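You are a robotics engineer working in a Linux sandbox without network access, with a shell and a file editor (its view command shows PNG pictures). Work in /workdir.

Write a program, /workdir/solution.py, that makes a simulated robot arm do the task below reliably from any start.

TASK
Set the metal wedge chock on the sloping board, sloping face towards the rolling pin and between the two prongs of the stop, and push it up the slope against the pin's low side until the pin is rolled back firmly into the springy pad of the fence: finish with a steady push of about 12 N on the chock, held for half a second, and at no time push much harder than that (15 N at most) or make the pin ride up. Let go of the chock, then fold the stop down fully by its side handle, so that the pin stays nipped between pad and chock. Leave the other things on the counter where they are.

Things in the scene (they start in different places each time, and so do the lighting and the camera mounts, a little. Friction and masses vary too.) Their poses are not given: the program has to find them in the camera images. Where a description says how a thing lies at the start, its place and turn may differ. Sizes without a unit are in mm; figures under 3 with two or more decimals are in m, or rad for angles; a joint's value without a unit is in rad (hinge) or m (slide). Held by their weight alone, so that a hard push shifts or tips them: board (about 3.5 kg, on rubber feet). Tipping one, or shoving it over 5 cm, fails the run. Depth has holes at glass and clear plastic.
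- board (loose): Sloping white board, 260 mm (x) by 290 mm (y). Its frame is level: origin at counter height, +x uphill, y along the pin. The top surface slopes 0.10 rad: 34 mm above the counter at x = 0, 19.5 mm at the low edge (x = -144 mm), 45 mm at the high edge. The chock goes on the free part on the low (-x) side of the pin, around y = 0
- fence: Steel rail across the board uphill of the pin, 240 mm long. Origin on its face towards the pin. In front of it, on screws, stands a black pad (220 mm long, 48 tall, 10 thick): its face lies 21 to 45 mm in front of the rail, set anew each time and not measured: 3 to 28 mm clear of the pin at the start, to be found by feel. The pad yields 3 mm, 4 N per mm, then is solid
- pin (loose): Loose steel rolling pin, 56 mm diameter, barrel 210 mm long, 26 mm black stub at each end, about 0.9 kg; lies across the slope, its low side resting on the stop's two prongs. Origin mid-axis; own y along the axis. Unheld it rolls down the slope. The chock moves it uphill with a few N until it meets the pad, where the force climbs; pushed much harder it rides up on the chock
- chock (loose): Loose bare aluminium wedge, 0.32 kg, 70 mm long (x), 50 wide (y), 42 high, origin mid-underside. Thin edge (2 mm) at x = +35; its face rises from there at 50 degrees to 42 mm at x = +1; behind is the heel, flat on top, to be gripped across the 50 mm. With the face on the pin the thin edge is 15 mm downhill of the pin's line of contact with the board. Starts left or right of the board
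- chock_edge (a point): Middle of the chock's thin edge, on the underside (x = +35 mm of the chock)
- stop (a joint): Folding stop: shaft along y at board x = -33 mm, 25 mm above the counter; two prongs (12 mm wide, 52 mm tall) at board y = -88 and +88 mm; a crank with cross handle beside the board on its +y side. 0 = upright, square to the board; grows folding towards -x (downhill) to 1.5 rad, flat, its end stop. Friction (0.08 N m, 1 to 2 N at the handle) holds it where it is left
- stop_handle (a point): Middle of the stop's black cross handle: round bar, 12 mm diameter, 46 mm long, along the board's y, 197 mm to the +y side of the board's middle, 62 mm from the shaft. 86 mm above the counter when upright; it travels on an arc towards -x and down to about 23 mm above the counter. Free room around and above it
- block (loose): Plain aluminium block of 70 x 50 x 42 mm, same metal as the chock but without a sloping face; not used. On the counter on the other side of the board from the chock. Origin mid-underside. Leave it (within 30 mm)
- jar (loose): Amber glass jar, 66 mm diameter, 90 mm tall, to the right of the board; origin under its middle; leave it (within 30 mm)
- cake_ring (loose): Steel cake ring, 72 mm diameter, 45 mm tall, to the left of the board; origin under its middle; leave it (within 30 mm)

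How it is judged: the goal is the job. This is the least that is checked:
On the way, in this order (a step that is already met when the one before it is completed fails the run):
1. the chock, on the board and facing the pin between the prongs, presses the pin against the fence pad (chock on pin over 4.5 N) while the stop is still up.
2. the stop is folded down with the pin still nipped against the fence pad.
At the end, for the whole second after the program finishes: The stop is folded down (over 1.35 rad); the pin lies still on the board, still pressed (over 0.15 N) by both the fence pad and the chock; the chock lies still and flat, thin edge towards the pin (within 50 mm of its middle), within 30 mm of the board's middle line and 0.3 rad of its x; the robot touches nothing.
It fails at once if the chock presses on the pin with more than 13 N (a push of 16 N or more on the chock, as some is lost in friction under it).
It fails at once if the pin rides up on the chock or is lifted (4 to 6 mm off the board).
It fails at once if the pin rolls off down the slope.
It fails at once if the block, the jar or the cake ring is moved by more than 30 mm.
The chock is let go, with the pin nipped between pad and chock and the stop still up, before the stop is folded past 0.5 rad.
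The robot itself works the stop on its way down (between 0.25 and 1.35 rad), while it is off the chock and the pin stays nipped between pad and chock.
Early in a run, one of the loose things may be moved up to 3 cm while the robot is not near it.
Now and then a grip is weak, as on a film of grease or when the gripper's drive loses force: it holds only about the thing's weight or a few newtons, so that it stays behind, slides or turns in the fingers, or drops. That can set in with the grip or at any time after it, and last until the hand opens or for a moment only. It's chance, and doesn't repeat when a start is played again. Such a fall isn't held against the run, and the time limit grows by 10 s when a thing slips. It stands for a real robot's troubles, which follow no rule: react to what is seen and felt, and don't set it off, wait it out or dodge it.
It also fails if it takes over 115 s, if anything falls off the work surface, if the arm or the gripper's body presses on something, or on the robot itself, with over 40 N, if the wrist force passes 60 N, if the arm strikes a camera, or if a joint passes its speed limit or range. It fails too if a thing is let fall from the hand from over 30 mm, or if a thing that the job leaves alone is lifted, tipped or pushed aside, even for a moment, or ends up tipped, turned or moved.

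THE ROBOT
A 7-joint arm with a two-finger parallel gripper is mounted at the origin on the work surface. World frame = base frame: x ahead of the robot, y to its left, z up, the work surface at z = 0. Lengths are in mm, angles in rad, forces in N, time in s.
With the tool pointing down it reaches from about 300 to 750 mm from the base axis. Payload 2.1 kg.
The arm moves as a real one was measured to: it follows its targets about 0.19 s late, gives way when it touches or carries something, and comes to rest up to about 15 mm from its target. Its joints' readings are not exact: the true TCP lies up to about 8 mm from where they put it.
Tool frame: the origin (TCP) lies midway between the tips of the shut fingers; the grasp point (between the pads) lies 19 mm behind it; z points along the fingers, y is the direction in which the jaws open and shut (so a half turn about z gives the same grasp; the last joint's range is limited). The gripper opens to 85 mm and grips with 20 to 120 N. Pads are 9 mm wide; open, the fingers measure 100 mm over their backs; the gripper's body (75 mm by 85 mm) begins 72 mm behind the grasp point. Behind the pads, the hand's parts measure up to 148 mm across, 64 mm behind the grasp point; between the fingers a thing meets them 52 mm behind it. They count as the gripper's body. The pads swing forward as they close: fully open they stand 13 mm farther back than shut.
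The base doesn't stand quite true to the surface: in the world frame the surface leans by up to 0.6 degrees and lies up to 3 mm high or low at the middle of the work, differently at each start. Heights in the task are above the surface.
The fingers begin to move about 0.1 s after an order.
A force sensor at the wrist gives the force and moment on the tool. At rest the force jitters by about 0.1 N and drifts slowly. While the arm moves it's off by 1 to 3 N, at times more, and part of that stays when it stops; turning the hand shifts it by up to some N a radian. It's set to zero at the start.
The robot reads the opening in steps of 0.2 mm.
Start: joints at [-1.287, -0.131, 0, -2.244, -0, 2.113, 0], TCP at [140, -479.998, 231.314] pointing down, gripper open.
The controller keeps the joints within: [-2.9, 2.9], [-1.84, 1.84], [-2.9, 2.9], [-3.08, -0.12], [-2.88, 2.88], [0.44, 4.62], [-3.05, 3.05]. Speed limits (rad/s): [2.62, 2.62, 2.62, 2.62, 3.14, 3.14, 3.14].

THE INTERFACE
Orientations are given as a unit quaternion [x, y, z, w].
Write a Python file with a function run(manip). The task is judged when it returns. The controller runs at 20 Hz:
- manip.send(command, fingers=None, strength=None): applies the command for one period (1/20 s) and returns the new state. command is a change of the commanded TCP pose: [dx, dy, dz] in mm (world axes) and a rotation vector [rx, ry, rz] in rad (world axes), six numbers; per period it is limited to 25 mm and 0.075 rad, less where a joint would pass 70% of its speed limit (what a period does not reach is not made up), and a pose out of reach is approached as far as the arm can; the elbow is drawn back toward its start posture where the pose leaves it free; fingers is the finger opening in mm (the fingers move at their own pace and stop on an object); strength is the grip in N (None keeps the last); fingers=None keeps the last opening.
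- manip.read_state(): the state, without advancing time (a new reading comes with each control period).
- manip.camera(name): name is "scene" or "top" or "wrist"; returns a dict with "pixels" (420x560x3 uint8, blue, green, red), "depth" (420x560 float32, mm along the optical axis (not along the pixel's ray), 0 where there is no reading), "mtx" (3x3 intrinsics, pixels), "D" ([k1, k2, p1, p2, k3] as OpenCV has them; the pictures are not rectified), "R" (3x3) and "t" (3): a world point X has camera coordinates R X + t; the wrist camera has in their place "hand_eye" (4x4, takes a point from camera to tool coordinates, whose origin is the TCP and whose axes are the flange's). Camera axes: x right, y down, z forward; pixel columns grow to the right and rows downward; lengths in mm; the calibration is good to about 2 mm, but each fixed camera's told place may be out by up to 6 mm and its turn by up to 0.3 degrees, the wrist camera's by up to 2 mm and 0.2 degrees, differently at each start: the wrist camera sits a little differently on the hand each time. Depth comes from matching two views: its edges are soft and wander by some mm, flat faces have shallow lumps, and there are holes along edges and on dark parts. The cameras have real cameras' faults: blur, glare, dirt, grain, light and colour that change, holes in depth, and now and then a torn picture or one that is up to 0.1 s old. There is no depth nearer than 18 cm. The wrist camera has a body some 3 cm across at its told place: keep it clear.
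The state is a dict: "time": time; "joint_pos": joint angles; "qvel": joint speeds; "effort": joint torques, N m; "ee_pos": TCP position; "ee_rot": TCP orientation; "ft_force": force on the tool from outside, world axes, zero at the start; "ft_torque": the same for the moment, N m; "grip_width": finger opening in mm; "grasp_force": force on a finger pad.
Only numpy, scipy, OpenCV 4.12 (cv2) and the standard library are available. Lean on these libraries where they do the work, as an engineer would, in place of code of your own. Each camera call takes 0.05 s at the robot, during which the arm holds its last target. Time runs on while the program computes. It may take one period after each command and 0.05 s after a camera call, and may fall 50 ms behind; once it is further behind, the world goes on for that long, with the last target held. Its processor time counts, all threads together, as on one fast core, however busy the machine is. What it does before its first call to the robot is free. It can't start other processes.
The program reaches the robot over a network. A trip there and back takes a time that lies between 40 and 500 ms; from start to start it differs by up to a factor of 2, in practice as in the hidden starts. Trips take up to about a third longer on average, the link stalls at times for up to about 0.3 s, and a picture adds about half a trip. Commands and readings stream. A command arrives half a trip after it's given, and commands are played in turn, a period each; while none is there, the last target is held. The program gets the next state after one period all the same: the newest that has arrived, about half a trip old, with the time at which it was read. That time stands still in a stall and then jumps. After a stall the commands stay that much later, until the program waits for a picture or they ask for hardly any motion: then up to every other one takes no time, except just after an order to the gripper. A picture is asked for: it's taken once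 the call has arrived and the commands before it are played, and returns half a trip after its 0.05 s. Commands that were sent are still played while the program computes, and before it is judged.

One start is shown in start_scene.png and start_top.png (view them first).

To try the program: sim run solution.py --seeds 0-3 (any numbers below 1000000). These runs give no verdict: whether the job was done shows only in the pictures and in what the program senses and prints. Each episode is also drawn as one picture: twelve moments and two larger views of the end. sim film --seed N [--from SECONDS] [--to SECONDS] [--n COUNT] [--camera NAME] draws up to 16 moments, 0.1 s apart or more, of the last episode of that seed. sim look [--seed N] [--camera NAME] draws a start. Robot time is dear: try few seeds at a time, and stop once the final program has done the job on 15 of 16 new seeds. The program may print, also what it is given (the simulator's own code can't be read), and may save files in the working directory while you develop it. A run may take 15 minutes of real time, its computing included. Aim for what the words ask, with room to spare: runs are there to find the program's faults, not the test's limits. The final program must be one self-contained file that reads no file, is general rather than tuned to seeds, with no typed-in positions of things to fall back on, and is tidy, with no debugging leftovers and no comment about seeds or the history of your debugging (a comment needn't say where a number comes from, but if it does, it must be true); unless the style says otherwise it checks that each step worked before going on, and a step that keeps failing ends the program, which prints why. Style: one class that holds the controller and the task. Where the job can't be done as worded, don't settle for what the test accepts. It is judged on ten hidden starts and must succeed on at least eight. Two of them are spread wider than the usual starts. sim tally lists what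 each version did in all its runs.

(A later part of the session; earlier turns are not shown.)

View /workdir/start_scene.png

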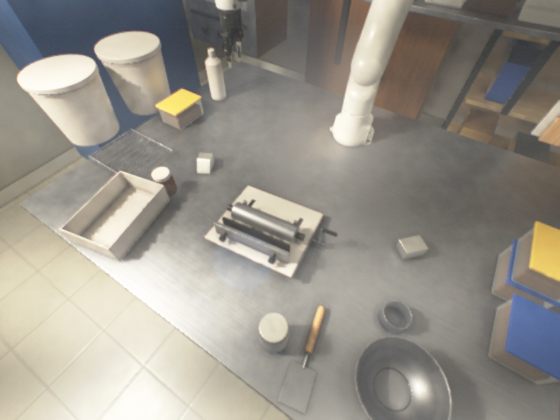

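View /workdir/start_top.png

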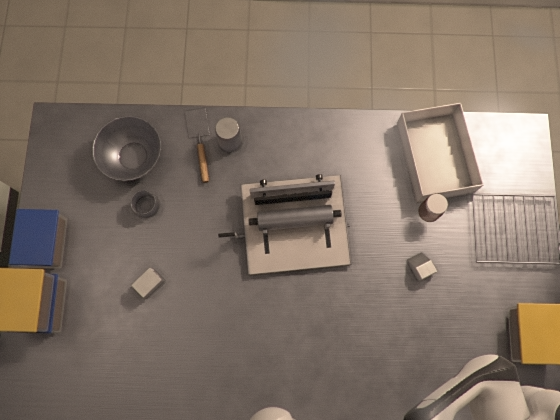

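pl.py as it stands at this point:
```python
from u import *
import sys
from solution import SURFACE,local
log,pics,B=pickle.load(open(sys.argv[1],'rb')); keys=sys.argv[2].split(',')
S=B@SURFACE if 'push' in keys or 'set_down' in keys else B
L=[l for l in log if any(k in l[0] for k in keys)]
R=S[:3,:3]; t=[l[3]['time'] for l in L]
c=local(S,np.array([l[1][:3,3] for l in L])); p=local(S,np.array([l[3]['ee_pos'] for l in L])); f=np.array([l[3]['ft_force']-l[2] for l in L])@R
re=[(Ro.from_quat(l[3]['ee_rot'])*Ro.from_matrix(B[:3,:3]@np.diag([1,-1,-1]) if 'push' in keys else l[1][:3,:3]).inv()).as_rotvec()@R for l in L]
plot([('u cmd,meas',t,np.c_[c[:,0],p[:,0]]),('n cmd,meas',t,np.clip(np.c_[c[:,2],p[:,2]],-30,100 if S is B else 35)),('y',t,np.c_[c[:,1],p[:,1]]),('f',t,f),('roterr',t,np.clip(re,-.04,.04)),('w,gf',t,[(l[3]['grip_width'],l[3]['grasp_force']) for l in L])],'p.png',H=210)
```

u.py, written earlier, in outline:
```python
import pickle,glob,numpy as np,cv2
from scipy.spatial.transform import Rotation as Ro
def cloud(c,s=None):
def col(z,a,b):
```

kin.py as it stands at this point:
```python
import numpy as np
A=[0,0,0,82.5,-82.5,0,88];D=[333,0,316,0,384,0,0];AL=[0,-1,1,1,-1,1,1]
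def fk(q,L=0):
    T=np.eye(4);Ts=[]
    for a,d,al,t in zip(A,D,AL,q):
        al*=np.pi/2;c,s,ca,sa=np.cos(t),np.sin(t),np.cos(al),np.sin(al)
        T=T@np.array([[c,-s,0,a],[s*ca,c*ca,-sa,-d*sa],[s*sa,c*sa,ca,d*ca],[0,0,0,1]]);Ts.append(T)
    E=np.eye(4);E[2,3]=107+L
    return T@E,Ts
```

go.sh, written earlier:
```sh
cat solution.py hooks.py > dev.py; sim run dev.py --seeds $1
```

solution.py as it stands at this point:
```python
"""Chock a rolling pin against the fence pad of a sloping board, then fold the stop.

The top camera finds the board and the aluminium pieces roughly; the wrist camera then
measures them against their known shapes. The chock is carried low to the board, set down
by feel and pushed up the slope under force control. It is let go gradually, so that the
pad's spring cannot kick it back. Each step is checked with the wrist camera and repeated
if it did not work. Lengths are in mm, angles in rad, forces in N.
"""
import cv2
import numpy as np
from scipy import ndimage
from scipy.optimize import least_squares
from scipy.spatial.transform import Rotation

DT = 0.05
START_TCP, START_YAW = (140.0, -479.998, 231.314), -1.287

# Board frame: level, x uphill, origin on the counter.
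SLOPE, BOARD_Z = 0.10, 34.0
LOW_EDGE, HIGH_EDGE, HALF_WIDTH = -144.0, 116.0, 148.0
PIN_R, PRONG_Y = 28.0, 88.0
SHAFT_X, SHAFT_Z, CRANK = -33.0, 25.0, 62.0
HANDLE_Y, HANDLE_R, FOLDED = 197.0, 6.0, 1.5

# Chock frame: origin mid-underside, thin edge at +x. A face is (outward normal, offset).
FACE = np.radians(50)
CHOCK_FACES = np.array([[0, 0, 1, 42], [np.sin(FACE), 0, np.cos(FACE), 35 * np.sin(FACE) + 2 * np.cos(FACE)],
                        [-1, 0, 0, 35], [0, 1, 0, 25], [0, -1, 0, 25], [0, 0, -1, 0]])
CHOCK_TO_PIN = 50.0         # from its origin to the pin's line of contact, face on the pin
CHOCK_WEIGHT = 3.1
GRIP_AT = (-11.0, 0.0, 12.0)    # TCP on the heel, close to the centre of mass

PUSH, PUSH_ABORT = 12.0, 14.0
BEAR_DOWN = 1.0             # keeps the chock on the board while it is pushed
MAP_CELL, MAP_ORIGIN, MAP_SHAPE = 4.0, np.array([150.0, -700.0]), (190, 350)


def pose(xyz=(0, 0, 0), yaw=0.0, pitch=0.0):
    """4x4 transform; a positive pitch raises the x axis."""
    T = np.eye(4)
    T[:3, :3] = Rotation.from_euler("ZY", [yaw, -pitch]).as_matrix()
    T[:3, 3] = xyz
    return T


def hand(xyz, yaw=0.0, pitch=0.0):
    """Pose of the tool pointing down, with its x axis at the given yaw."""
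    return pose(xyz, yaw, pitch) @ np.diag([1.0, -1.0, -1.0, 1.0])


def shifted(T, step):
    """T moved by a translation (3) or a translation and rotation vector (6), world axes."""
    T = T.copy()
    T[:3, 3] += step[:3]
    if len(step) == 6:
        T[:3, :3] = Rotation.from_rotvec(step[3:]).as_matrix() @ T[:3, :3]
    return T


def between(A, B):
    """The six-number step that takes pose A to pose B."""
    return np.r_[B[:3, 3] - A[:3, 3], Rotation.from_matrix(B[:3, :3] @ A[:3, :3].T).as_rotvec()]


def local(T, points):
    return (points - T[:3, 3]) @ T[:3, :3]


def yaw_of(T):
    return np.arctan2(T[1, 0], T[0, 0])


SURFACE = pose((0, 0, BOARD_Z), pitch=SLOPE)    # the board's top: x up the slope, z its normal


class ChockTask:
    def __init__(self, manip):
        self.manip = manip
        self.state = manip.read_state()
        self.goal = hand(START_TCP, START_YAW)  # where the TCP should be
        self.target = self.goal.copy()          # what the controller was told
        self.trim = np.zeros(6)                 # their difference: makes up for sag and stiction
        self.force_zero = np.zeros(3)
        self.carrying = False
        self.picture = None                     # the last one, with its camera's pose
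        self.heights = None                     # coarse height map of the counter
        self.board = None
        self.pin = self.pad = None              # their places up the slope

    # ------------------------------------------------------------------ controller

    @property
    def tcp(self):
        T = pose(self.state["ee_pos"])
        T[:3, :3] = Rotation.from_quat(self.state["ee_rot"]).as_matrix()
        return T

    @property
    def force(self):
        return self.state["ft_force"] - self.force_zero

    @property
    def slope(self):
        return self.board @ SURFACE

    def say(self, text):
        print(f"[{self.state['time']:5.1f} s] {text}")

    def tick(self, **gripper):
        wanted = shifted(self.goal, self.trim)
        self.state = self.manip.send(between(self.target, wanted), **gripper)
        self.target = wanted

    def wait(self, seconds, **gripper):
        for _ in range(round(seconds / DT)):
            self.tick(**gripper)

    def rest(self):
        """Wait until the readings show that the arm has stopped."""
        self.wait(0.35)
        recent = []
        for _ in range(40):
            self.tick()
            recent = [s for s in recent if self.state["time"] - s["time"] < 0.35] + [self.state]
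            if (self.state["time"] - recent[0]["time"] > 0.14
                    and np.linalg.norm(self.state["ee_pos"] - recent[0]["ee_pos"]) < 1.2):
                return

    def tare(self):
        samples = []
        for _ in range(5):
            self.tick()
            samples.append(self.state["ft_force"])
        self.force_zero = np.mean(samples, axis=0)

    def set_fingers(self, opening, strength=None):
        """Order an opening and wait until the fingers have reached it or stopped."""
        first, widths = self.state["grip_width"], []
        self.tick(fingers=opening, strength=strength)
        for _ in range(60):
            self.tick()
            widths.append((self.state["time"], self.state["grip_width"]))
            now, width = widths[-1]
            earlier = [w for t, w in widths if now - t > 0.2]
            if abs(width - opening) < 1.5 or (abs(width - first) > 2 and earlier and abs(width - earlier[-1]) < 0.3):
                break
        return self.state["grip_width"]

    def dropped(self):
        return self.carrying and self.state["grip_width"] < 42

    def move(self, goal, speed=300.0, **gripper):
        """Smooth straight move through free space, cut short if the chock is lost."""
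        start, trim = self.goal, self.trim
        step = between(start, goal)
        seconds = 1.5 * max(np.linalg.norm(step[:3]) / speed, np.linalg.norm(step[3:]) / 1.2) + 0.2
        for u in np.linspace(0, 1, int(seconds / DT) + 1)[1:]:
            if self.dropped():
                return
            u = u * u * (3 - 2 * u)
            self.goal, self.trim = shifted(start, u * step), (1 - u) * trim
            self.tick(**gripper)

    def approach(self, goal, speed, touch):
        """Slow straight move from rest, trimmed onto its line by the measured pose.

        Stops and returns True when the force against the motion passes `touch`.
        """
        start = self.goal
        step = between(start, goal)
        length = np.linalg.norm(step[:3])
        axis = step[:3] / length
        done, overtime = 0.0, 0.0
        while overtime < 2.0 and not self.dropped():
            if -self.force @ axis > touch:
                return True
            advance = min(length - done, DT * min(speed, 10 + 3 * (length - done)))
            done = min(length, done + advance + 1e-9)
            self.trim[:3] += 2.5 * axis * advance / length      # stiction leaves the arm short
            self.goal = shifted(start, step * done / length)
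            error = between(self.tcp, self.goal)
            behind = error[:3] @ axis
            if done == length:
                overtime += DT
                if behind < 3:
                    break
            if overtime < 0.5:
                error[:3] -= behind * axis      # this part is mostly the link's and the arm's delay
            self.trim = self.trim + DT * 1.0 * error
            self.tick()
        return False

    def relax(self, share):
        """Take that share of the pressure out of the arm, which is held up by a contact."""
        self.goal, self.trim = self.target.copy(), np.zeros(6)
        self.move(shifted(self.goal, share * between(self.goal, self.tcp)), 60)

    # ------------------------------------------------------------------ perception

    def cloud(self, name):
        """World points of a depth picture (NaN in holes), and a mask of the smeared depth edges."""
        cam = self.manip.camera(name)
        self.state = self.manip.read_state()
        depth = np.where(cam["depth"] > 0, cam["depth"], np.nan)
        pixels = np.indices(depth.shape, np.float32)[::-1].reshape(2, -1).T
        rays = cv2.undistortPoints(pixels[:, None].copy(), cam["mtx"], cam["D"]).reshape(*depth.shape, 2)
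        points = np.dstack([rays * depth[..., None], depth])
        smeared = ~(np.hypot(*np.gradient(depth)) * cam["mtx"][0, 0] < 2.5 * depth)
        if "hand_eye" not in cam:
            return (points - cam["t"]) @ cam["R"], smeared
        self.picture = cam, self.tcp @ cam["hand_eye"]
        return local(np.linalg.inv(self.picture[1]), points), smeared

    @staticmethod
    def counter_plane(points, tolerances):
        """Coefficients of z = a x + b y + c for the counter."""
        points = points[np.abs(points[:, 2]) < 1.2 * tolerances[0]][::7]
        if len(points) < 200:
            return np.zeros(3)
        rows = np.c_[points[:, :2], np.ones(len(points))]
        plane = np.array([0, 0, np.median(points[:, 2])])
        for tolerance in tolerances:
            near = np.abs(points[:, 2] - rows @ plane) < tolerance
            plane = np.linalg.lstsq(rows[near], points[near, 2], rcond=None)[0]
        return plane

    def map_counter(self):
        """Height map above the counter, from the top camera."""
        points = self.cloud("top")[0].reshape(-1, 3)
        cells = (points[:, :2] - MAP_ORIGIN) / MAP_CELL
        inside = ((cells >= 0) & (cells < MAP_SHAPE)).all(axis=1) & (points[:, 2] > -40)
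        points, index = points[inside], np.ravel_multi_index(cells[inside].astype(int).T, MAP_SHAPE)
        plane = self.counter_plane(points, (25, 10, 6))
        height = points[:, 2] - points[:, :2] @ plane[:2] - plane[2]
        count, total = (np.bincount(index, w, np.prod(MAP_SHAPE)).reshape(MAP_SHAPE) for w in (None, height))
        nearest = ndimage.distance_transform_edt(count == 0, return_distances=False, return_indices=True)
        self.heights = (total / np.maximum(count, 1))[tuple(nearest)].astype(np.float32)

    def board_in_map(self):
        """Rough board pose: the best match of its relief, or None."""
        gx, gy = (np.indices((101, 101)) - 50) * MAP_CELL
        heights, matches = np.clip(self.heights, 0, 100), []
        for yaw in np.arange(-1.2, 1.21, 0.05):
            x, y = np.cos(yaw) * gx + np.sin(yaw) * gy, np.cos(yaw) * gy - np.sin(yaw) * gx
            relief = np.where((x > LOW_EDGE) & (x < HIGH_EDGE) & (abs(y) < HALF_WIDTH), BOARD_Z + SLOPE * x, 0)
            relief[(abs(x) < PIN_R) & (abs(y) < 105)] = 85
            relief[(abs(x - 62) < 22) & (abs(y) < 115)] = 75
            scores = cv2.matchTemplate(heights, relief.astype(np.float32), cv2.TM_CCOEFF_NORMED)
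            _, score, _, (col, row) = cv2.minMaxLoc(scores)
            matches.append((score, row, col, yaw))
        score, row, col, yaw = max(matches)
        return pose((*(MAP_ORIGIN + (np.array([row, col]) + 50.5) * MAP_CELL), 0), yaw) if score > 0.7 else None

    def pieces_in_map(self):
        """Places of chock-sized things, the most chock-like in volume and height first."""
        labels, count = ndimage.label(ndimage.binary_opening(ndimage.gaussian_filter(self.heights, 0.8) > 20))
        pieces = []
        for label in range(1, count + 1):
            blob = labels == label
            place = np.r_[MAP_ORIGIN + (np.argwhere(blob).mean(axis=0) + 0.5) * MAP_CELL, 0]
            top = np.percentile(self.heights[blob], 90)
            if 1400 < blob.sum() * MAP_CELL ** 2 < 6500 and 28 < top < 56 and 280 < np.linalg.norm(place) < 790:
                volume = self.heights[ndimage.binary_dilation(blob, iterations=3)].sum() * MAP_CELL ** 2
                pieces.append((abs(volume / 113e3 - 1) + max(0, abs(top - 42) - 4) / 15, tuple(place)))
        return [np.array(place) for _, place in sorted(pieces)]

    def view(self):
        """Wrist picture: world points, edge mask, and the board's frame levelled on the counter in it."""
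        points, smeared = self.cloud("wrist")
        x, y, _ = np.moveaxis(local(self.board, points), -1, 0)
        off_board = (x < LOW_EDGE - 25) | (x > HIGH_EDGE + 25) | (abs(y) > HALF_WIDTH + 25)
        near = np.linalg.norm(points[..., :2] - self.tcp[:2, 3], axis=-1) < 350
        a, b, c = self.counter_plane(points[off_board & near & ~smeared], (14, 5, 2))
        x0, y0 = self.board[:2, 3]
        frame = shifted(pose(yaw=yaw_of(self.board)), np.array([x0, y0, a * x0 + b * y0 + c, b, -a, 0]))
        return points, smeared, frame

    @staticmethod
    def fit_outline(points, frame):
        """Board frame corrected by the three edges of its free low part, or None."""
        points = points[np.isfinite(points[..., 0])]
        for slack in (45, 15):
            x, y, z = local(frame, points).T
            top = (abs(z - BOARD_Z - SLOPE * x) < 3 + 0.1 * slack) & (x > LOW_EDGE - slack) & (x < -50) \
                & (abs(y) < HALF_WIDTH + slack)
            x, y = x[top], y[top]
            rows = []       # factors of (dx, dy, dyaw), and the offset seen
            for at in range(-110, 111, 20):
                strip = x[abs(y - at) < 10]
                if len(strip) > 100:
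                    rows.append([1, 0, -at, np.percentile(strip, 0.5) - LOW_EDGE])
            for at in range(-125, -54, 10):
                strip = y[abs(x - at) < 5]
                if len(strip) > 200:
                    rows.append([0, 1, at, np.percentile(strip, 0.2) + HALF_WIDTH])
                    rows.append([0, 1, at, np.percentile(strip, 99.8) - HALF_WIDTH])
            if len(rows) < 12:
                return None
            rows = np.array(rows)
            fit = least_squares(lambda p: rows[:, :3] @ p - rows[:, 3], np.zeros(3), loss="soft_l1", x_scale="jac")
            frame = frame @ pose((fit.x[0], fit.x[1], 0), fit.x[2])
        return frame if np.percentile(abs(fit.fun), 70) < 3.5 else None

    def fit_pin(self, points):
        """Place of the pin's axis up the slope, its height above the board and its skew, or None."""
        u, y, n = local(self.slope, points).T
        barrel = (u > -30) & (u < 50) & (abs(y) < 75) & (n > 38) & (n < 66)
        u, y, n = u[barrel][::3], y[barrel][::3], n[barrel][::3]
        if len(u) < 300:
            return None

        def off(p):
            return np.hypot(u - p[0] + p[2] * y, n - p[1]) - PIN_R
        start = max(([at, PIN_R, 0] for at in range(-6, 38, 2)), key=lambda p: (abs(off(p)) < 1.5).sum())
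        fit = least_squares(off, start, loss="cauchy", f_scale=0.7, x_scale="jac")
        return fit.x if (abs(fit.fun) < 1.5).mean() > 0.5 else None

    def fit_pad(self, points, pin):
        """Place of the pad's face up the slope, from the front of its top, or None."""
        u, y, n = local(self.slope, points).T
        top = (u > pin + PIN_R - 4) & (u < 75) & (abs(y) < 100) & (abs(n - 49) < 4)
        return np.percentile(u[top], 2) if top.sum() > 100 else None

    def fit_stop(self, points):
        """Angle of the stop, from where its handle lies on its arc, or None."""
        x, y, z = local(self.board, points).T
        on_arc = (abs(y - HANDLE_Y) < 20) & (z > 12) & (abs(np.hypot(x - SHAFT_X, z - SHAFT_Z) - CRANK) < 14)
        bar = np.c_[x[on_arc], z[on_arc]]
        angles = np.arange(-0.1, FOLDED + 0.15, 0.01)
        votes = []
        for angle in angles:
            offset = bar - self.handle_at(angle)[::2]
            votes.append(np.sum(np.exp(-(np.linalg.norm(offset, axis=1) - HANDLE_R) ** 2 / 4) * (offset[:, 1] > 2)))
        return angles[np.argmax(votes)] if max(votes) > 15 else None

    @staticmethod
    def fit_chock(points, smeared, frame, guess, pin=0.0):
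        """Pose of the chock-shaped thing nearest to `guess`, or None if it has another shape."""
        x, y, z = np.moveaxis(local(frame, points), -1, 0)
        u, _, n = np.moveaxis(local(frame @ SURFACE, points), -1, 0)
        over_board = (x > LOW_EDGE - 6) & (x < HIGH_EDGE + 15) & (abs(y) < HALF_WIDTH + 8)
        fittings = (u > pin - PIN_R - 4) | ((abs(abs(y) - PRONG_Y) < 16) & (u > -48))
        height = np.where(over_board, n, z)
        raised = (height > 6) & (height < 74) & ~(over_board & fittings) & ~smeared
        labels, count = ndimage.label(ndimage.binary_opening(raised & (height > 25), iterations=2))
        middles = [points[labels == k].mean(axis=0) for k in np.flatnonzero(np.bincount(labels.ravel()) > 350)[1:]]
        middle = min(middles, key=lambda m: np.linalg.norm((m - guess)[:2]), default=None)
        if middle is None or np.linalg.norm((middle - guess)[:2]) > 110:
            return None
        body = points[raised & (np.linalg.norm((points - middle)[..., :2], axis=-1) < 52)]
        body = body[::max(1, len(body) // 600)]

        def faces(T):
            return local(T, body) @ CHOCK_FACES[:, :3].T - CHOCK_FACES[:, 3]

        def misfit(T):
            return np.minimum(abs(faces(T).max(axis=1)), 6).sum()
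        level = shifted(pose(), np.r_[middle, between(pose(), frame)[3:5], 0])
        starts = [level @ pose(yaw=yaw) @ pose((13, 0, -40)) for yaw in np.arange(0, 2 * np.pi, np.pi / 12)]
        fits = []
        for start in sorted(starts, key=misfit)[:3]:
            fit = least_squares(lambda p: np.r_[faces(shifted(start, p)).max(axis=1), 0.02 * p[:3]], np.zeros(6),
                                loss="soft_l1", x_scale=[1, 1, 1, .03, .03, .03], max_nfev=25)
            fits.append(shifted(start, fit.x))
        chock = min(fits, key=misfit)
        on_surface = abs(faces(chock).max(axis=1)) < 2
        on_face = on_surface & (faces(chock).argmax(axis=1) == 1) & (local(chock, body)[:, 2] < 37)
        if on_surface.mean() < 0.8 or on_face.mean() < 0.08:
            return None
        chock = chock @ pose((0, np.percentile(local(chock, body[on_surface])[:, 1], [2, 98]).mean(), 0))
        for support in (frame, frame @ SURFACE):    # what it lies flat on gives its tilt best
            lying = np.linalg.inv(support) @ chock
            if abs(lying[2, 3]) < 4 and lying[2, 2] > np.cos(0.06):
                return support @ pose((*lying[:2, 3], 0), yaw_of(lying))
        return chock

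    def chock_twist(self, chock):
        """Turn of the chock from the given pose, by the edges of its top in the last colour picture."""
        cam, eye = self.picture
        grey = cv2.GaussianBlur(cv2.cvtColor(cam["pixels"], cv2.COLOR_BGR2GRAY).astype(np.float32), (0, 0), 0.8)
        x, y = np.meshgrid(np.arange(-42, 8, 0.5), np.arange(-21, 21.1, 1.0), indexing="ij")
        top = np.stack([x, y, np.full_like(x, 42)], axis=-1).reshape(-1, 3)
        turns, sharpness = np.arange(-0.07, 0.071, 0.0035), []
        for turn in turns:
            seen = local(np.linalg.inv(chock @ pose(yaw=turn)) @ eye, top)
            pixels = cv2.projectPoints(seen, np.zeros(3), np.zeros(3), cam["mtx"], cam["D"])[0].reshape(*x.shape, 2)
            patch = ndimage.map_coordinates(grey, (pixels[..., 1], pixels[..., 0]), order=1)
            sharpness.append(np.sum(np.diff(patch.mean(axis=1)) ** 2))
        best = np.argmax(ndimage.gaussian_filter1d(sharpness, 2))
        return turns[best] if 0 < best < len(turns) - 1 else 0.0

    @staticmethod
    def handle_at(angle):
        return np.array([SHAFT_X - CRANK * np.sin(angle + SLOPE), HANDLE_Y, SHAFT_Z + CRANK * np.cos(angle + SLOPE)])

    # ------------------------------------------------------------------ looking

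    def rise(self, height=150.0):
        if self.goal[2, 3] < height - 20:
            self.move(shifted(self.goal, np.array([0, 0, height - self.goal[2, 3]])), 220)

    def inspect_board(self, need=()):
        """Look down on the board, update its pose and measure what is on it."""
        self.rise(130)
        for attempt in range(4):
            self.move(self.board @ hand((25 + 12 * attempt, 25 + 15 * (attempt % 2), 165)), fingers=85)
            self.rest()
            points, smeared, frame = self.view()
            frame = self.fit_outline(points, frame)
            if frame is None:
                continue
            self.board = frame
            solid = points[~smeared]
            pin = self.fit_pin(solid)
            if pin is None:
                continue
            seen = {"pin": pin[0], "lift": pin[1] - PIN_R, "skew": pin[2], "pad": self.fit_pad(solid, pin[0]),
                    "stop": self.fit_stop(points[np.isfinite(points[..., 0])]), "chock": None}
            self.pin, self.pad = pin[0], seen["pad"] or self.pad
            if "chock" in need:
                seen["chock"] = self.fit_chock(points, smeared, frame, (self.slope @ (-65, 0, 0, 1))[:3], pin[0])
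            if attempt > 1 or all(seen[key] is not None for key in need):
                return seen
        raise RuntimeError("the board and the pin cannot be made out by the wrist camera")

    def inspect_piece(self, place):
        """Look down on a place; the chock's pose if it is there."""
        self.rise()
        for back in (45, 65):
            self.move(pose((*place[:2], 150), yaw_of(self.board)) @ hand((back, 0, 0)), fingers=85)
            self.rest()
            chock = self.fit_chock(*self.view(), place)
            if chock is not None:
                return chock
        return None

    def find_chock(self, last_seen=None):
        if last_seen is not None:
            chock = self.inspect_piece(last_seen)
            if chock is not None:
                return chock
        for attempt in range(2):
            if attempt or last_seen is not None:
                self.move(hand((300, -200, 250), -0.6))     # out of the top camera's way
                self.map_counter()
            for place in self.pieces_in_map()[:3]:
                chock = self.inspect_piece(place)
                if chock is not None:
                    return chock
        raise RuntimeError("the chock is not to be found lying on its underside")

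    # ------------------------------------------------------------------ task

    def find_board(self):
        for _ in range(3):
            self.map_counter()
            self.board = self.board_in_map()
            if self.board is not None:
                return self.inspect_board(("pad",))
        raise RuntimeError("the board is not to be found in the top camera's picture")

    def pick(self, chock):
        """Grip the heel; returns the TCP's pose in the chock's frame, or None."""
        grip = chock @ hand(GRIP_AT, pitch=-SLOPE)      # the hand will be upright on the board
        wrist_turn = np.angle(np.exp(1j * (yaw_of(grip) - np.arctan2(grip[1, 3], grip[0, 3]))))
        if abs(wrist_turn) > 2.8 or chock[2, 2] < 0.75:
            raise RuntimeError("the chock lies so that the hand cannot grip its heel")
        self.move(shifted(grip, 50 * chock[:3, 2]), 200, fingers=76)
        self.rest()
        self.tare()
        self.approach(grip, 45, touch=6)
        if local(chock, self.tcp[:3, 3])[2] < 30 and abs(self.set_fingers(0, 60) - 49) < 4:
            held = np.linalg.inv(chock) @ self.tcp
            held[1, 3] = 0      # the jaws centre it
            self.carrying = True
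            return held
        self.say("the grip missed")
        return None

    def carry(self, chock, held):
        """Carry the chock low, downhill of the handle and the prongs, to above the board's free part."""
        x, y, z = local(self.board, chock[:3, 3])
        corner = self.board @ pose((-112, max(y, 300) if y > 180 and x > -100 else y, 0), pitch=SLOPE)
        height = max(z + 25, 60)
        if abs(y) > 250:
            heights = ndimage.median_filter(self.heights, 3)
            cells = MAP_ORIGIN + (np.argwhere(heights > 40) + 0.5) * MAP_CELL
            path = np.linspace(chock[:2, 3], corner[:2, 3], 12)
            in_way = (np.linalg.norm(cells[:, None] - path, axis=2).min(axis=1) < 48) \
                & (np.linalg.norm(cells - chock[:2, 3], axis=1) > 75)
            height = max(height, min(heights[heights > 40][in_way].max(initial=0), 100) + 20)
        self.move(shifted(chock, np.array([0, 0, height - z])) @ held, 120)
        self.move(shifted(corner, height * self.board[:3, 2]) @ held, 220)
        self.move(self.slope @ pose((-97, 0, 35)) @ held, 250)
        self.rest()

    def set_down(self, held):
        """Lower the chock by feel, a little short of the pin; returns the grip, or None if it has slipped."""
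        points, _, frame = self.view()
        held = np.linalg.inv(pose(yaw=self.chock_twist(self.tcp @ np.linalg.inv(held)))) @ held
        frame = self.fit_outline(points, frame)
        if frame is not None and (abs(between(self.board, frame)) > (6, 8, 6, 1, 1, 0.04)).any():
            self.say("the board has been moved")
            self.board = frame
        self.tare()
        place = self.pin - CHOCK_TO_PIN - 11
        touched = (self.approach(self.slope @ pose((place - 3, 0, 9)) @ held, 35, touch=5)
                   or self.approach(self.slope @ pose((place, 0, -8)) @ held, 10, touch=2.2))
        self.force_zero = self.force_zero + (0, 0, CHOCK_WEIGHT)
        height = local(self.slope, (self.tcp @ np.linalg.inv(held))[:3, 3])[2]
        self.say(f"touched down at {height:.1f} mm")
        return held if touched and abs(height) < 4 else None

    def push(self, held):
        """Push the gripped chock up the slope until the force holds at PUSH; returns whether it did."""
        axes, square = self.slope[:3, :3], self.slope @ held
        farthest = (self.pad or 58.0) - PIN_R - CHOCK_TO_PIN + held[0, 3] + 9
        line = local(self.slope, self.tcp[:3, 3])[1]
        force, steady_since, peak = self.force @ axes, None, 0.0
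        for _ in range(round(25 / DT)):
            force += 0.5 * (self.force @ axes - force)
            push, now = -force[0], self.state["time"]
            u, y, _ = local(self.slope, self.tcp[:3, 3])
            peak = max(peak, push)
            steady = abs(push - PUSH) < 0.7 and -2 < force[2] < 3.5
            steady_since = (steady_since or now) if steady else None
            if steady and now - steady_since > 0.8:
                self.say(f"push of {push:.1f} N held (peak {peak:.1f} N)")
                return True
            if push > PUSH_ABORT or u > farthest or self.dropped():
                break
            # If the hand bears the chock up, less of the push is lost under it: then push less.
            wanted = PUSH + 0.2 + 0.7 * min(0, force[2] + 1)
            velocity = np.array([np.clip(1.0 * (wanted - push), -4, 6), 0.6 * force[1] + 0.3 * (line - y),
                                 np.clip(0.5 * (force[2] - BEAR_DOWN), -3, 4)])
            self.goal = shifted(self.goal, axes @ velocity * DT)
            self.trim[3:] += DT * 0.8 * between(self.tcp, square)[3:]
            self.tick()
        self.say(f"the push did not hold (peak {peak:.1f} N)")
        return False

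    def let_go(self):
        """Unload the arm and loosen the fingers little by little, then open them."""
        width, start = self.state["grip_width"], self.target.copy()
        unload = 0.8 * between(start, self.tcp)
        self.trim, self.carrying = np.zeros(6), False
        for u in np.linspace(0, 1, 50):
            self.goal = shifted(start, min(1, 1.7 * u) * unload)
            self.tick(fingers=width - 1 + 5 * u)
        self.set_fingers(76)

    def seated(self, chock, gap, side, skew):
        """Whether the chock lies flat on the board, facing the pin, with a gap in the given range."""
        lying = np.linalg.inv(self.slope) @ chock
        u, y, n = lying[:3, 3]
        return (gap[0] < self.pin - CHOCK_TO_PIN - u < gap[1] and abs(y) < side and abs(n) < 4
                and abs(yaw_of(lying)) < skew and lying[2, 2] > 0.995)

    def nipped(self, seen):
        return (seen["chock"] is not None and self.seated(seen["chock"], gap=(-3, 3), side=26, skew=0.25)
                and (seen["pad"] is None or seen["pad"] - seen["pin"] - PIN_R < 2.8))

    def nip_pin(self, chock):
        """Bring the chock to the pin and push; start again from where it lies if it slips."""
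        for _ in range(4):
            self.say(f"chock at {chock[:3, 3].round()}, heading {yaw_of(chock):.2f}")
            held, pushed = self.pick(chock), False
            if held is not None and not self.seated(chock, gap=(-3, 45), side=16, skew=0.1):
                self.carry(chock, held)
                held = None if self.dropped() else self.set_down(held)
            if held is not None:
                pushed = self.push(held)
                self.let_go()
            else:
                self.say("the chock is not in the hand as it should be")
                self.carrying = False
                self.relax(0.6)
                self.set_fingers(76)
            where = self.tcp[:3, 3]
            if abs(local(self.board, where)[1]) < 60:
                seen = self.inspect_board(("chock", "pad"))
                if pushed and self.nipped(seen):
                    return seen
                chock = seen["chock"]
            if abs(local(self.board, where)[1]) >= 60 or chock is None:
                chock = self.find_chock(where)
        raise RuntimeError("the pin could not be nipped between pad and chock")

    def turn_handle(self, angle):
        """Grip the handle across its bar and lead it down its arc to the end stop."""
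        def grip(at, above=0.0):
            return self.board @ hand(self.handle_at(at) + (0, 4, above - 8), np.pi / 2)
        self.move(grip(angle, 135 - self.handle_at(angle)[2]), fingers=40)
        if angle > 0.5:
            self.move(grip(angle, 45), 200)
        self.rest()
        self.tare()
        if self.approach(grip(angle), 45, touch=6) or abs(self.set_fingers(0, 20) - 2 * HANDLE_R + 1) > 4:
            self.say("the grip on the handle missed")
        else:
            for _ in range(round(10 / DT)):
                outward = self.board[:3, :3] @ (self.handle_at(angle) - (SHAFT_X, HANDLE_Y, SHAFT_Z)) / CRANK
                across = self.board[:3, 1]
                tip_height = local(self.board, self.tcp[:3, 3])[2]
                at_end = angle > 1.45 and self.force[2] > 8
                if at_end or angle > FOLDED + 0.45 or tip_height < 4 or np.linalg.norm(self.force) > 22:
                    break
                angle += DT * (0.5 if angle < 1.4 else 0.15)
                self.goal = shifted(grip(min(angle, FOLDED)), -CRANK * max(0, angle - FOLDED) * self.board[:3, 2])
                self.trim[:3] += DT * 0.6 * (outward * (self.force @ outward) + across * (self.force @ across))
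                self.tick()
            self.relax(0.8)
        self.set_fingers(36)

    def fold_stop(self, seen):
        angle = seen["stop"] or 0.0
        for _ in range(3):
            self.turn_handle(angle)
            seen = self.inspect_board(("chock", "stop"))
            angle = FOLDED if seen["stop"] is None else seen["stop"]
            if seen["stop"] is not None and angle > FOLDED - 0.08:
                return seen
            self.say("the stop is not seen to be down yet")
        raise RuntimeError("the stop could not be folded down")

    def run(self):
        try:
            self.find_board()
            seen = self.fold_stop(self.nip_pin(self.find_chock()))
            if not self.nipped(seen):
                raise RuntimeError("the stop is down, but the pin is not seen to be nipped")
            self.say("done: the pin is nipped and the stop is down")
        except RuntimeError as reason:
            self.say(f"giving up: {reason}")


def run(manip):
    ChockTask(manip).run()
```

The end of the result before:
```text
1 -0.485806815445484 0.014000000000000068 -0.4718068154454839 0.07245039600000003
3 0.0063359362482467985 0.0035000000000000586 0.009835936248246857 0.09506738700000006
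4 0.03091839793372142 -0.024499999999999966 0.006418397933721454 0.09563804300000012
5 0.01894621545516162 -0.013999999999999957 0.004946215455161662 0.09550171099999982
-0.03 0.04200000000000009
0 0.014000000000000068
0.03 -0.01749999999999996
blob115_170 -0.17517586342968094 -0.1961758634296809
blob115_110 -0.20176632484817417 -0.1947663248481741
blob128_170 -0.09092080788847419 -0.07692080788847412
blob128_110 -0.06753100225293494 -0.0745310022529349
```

```bash
cd /workdir; python3 - <<'E'
s=open('solution.py').read()
s=s.replace("""    @staticmethod
    def fit_chock(points,""","""    def fit_chock(self, points,""")
s=s.replace("""                return support @ pose((*lying[:2, 3], 0), yaw_of(lying))
        return chock
""","""                chock = support @ pose((*lying[:2, 3], 0), yaw_of(lying))
        return chock @ pose(yaw=self.chock_twist(chock))
""")
open('solution.py','w').write(s)
E
sh go.sh 2-3
```

```text
seed 2: ran (85.85 s, 0.75 s of it while the program computed)
  peaks (forces smoothed over 0.04 s; joint_speed as a share of its limit): {'wrist_N': 12.87, 'joint_speed': 0.28}
  printed:
    [  5.7 s]   board [637.2 -87.1  -1.8] -0.239 seen {'pin': -1.494, 'lift': 0.248, 'skew': 0.002, 'pad': 41.695, 'stop': 0.01} chock None
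    [  9.7 s]   twist -0.0070
    [  9.7 s] chock at [499. 383.   1.], heading -0.07
    [ 20.4 s]   twist -0.0035
    [ 24.3 s] touched down at 1.7 mm
    [ 37.8 s] the push did not hold (peak 9.8 N)
    [ 43.8 s]   twist 0.0035
    [ 43.8 s]   board [636.5 -87.4  -1.3] -0.241 seen {'pin': 12.814, 'lift': 0.172, 'skew': 0.002, 'pad': 42.301, 'stop': 0.01} chock [-37.25, -0.996, 0.0, 0.0, -0.0, 0.005]
    [ 43.8 s] chock at [600. -79.  29.], heading -0.24
    [ 59.7 s] push of 12.4 N held (peak 12.4 N)
    [ 65.6 s]   twist 0.0070
    [ 65.6 s]   board [636.9 -86.8  -1.3] -0.237 seen {'pin': 13.226, 'lift': 0.23, 'skew': -0.004, 'pad': 42.516, 'stop': -0.0} chock [-36.728, -3.9, 0.0, 0.0, -0.0, 0.007]
    [ 84.2 s]   twist 0.0070
    [ 84.2 s]   board [636.8 -87.4  -1.1] -0.237 seen {'pin': 13.355, 'lift': 0.27, 'skew': -0.001, 'pad': 42.856, 'stop': 1.5} chock [-36.715, -3.307, 0.0, -0.0, -0.0, 0.007]
    [ 84.2 s] done: the pin is nipped and the stop is down
    d/r_1909089.pkl
seed 3: ran (64.66 s, 0.69 s of it while the program computed)
  peaks (forces smoothed over 0.04 s; joint_speed as a share of its limit): {'wrist_N': 12.83, 'joint_speed': 0.26}
  printed:
    [  4.8 s]   board [492.8 -33.3  -2.2] 0.053 seen {'pin': -1.611, 'lift': 0.053, 'skew': 0.002, 'pad': 53.891, 'stop': 0.02} chock None
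    [  8.8 s]   twist 0.0385
    [  8.8 s] chock at [497. 376.  -1.], heading -0.07
    [ 19.4 s]   twist 0.0000
    [ 23.2 s] touched down at 0.8 mm
    [ 40.0 s] push of 12.5 N held (peak 12.5 N)
    [ 45.9 s]   twist 0.0140
    [ 45.9 s]   board [492.7 -32.9  -2.2] 0.056 seen {'pin': 25.372, 'lift': 0.062, 'skew': 0.001, 'pad': 54.265, 'stop': 0.01} chock [-24.314, -4.587, -0.0, 0.0, 0.0, -0.007]
    [ 63.1 s]   twist 0.0105
    [ 63.1 s]   board [492.7 -32.8  -2.2] 0.057 seen {'pin': 25.358, 'lift': 0.094, 'skew': -0.0, 'pad': 54.404, 'stop': 1.5} chock [-24.445, -4.052, -0.0, 0.0, -0.0, -0.008]
    [ 63.1 s] done: the pin is nipped and the stop is down
    d/r_1904604.pkl
seed 2 drawn, picture: /workdir/pics/film_9_2.png
seed 3 drawn, picture: /workdir/pics/film_9_3.png
2 run
```

```bash
cd /workdir; python3 pl.py d/r_1909089.pkl push,let_go; cp p.png p1.png; python3 pl.py d/r_1904604.pkl push,let_go
```

View /workdir/p1.png

View /workdir/p.png

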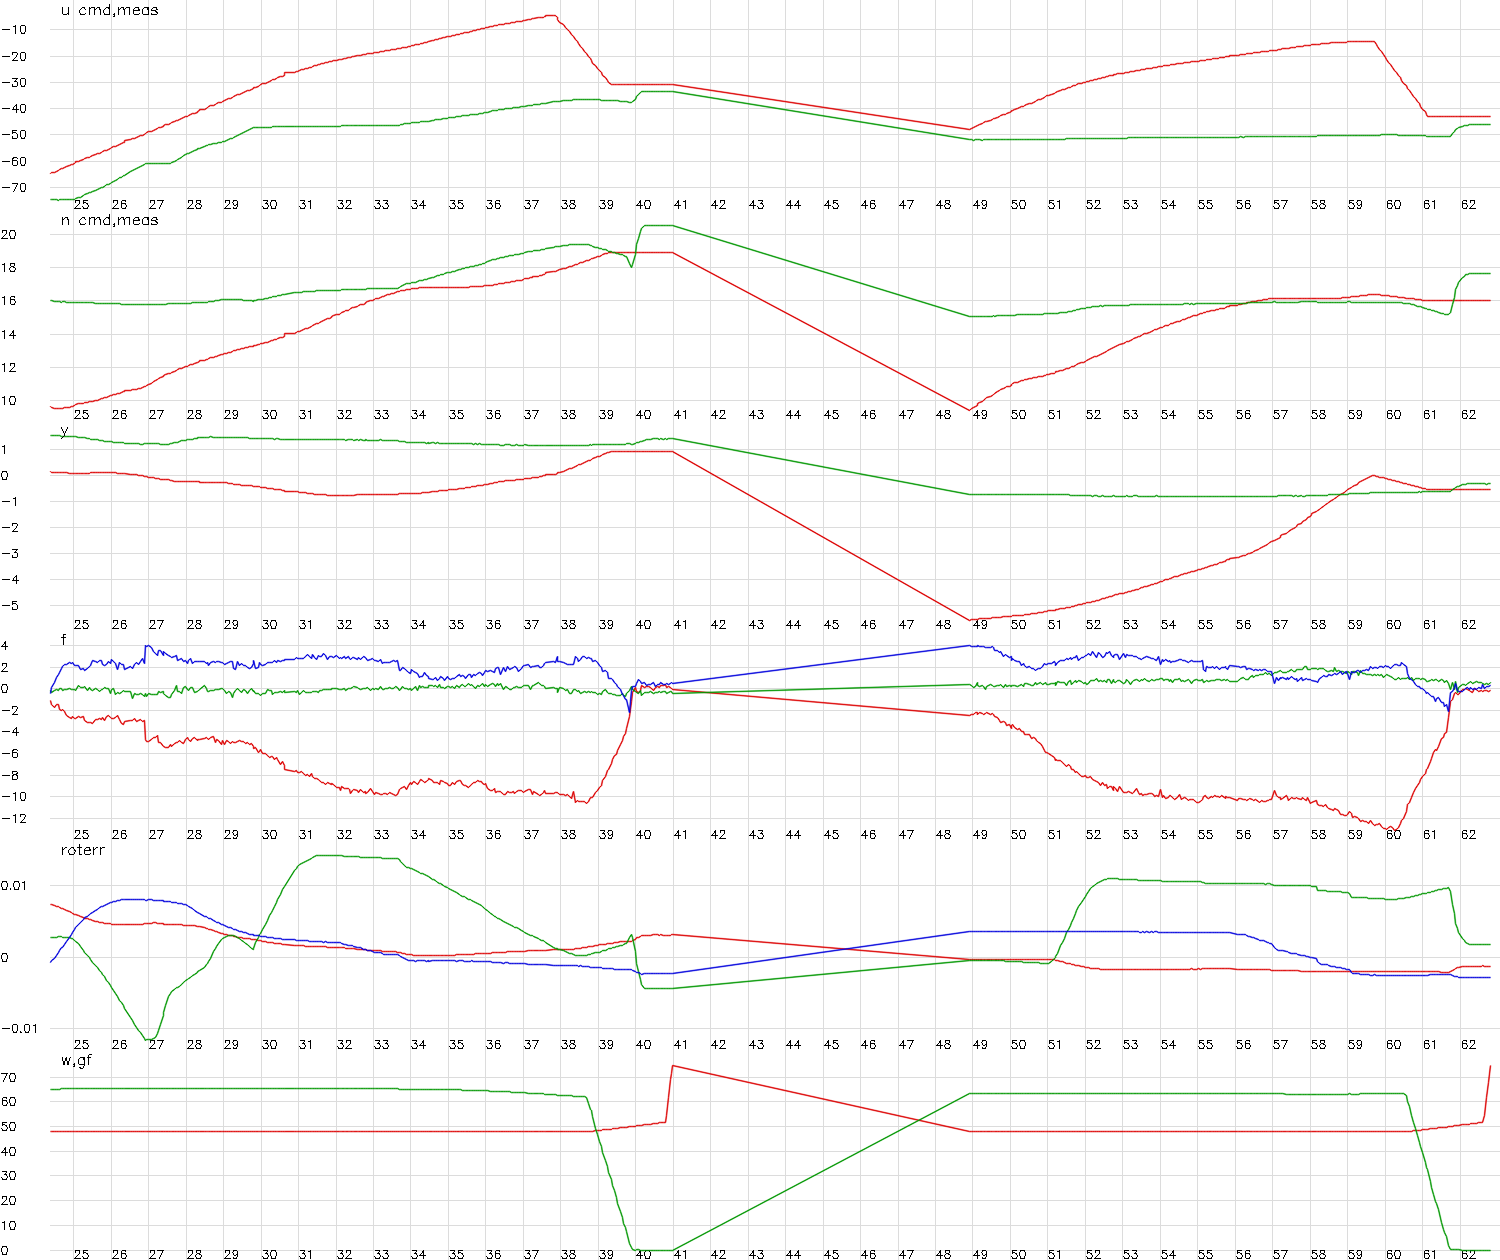

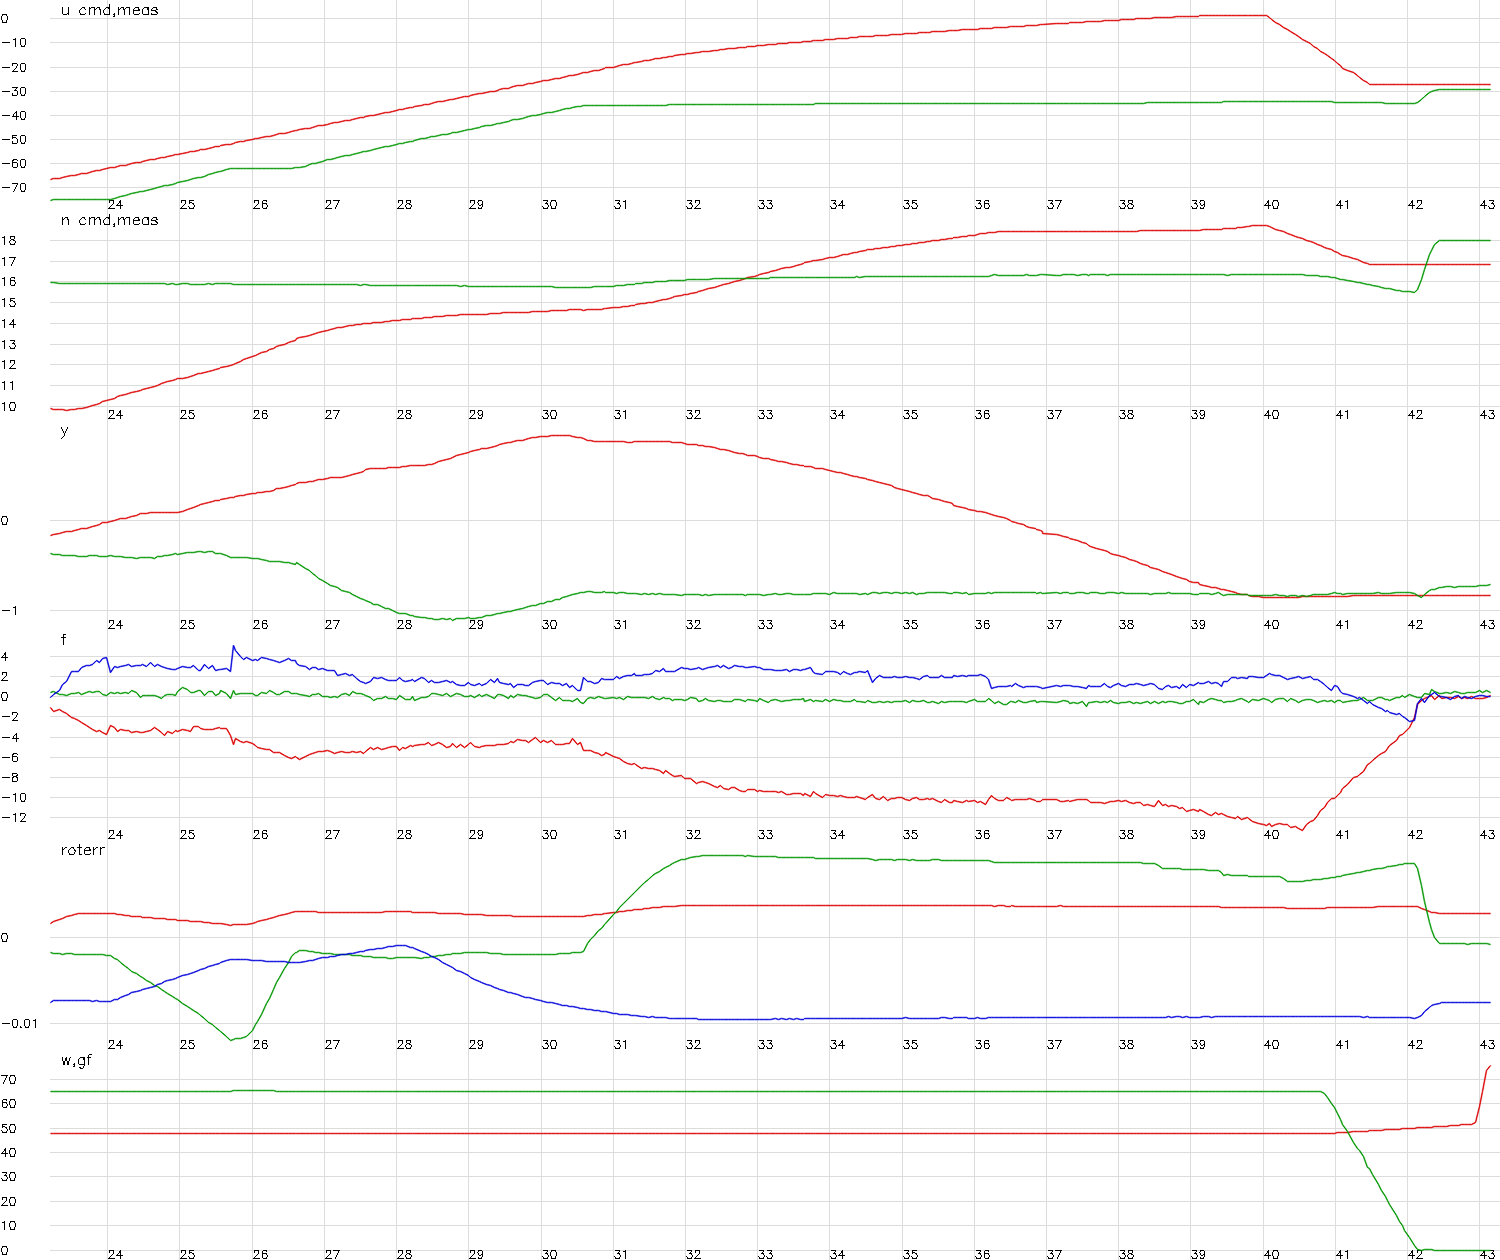

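```bash
cd /workdir; cat > k2.py <<'E'
from u import *
from kin import *
from solution import between,pose
def jac(q):
    T,Ts=fk(q,191.27); return np.array([np.r_[np.cross(t[:3,2],T[:3,3]-t[:3,3]),t[:3,2]] for t in Ts]).T
for f in ('d/r_1904604.pkl','d/r_1909089.pkl'):
    log,pics,B=pickle.load(open(f,'rb'))
    L=[l for l in log if 'push' in l[0] or 'let_go' in l[0]]; D=[];E=[];X=[];t=[]
    for a,l in zip(L[:-7],L[7:]):
        s=l[3]; T=pose(s['ee_pos']); T[:3,:3]=Ro.from_quat(s['ee_rot']).as_matrix(); J=jac(s['joint_pos'])
        dx=between(T,a[1]); dq=np.linalg.solve(J[:,[0,1,3,4,5,6]],dx); D.append(dq[[1,2,4]]); E.append(s['effort'][[1,3,5]]); t.append(s['time'])
        X.append((J.T@np.r_[(s['ft_force']-l[2])/1000,0,0,0])[[1,3,5]])
    D,E,X,t=map(np.array,(D,E,X,t))
    k=(t>31)&(t<42) if '4604' in f else (t>50)&(t<61)
    print([np.polyfit(D[k,i],E[k,i],1)[0].round(1) for i in range(3)])
    if '4604' in f: plot([('dq',t,D),('eff',t,E-E[0]),('ext',t,-X)],'p.png',H=300)
    for Kq in ([600,600,600,600,250,150,50],):
        pass
    print(s['joint_pos'], (between(T,L[-60][1])).round(3))
E
python3 k2.py
```

View /workdir/p.png

```text
[np.float64(15.2), np.float64(62.9), np.float64(43.8)]
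[-6.15362178e-02  9.36175406e-02 -1.35057179e-02 -2.54605124e+00
  6.91296687e-04  2.65881517e+00 -1.25424096e-01] [ 2.7359e+01  1.4460e+00  3.7860e+00 -8.0000e-03 -6.8000e-02 -7.0000e-03]
[np.float64(44.0), np.float64(46.2), np.float64(45.6)]
[-0.1241661   0.40368627 -0.00327595 -2.06257541 -0.00400838  2.47424769
  0.11548672] [ 2.8032e+01 -6.4910e+00  1.8780e+00 -1.4000e-02 -7.1000e-02 -1.2000e-02]
```

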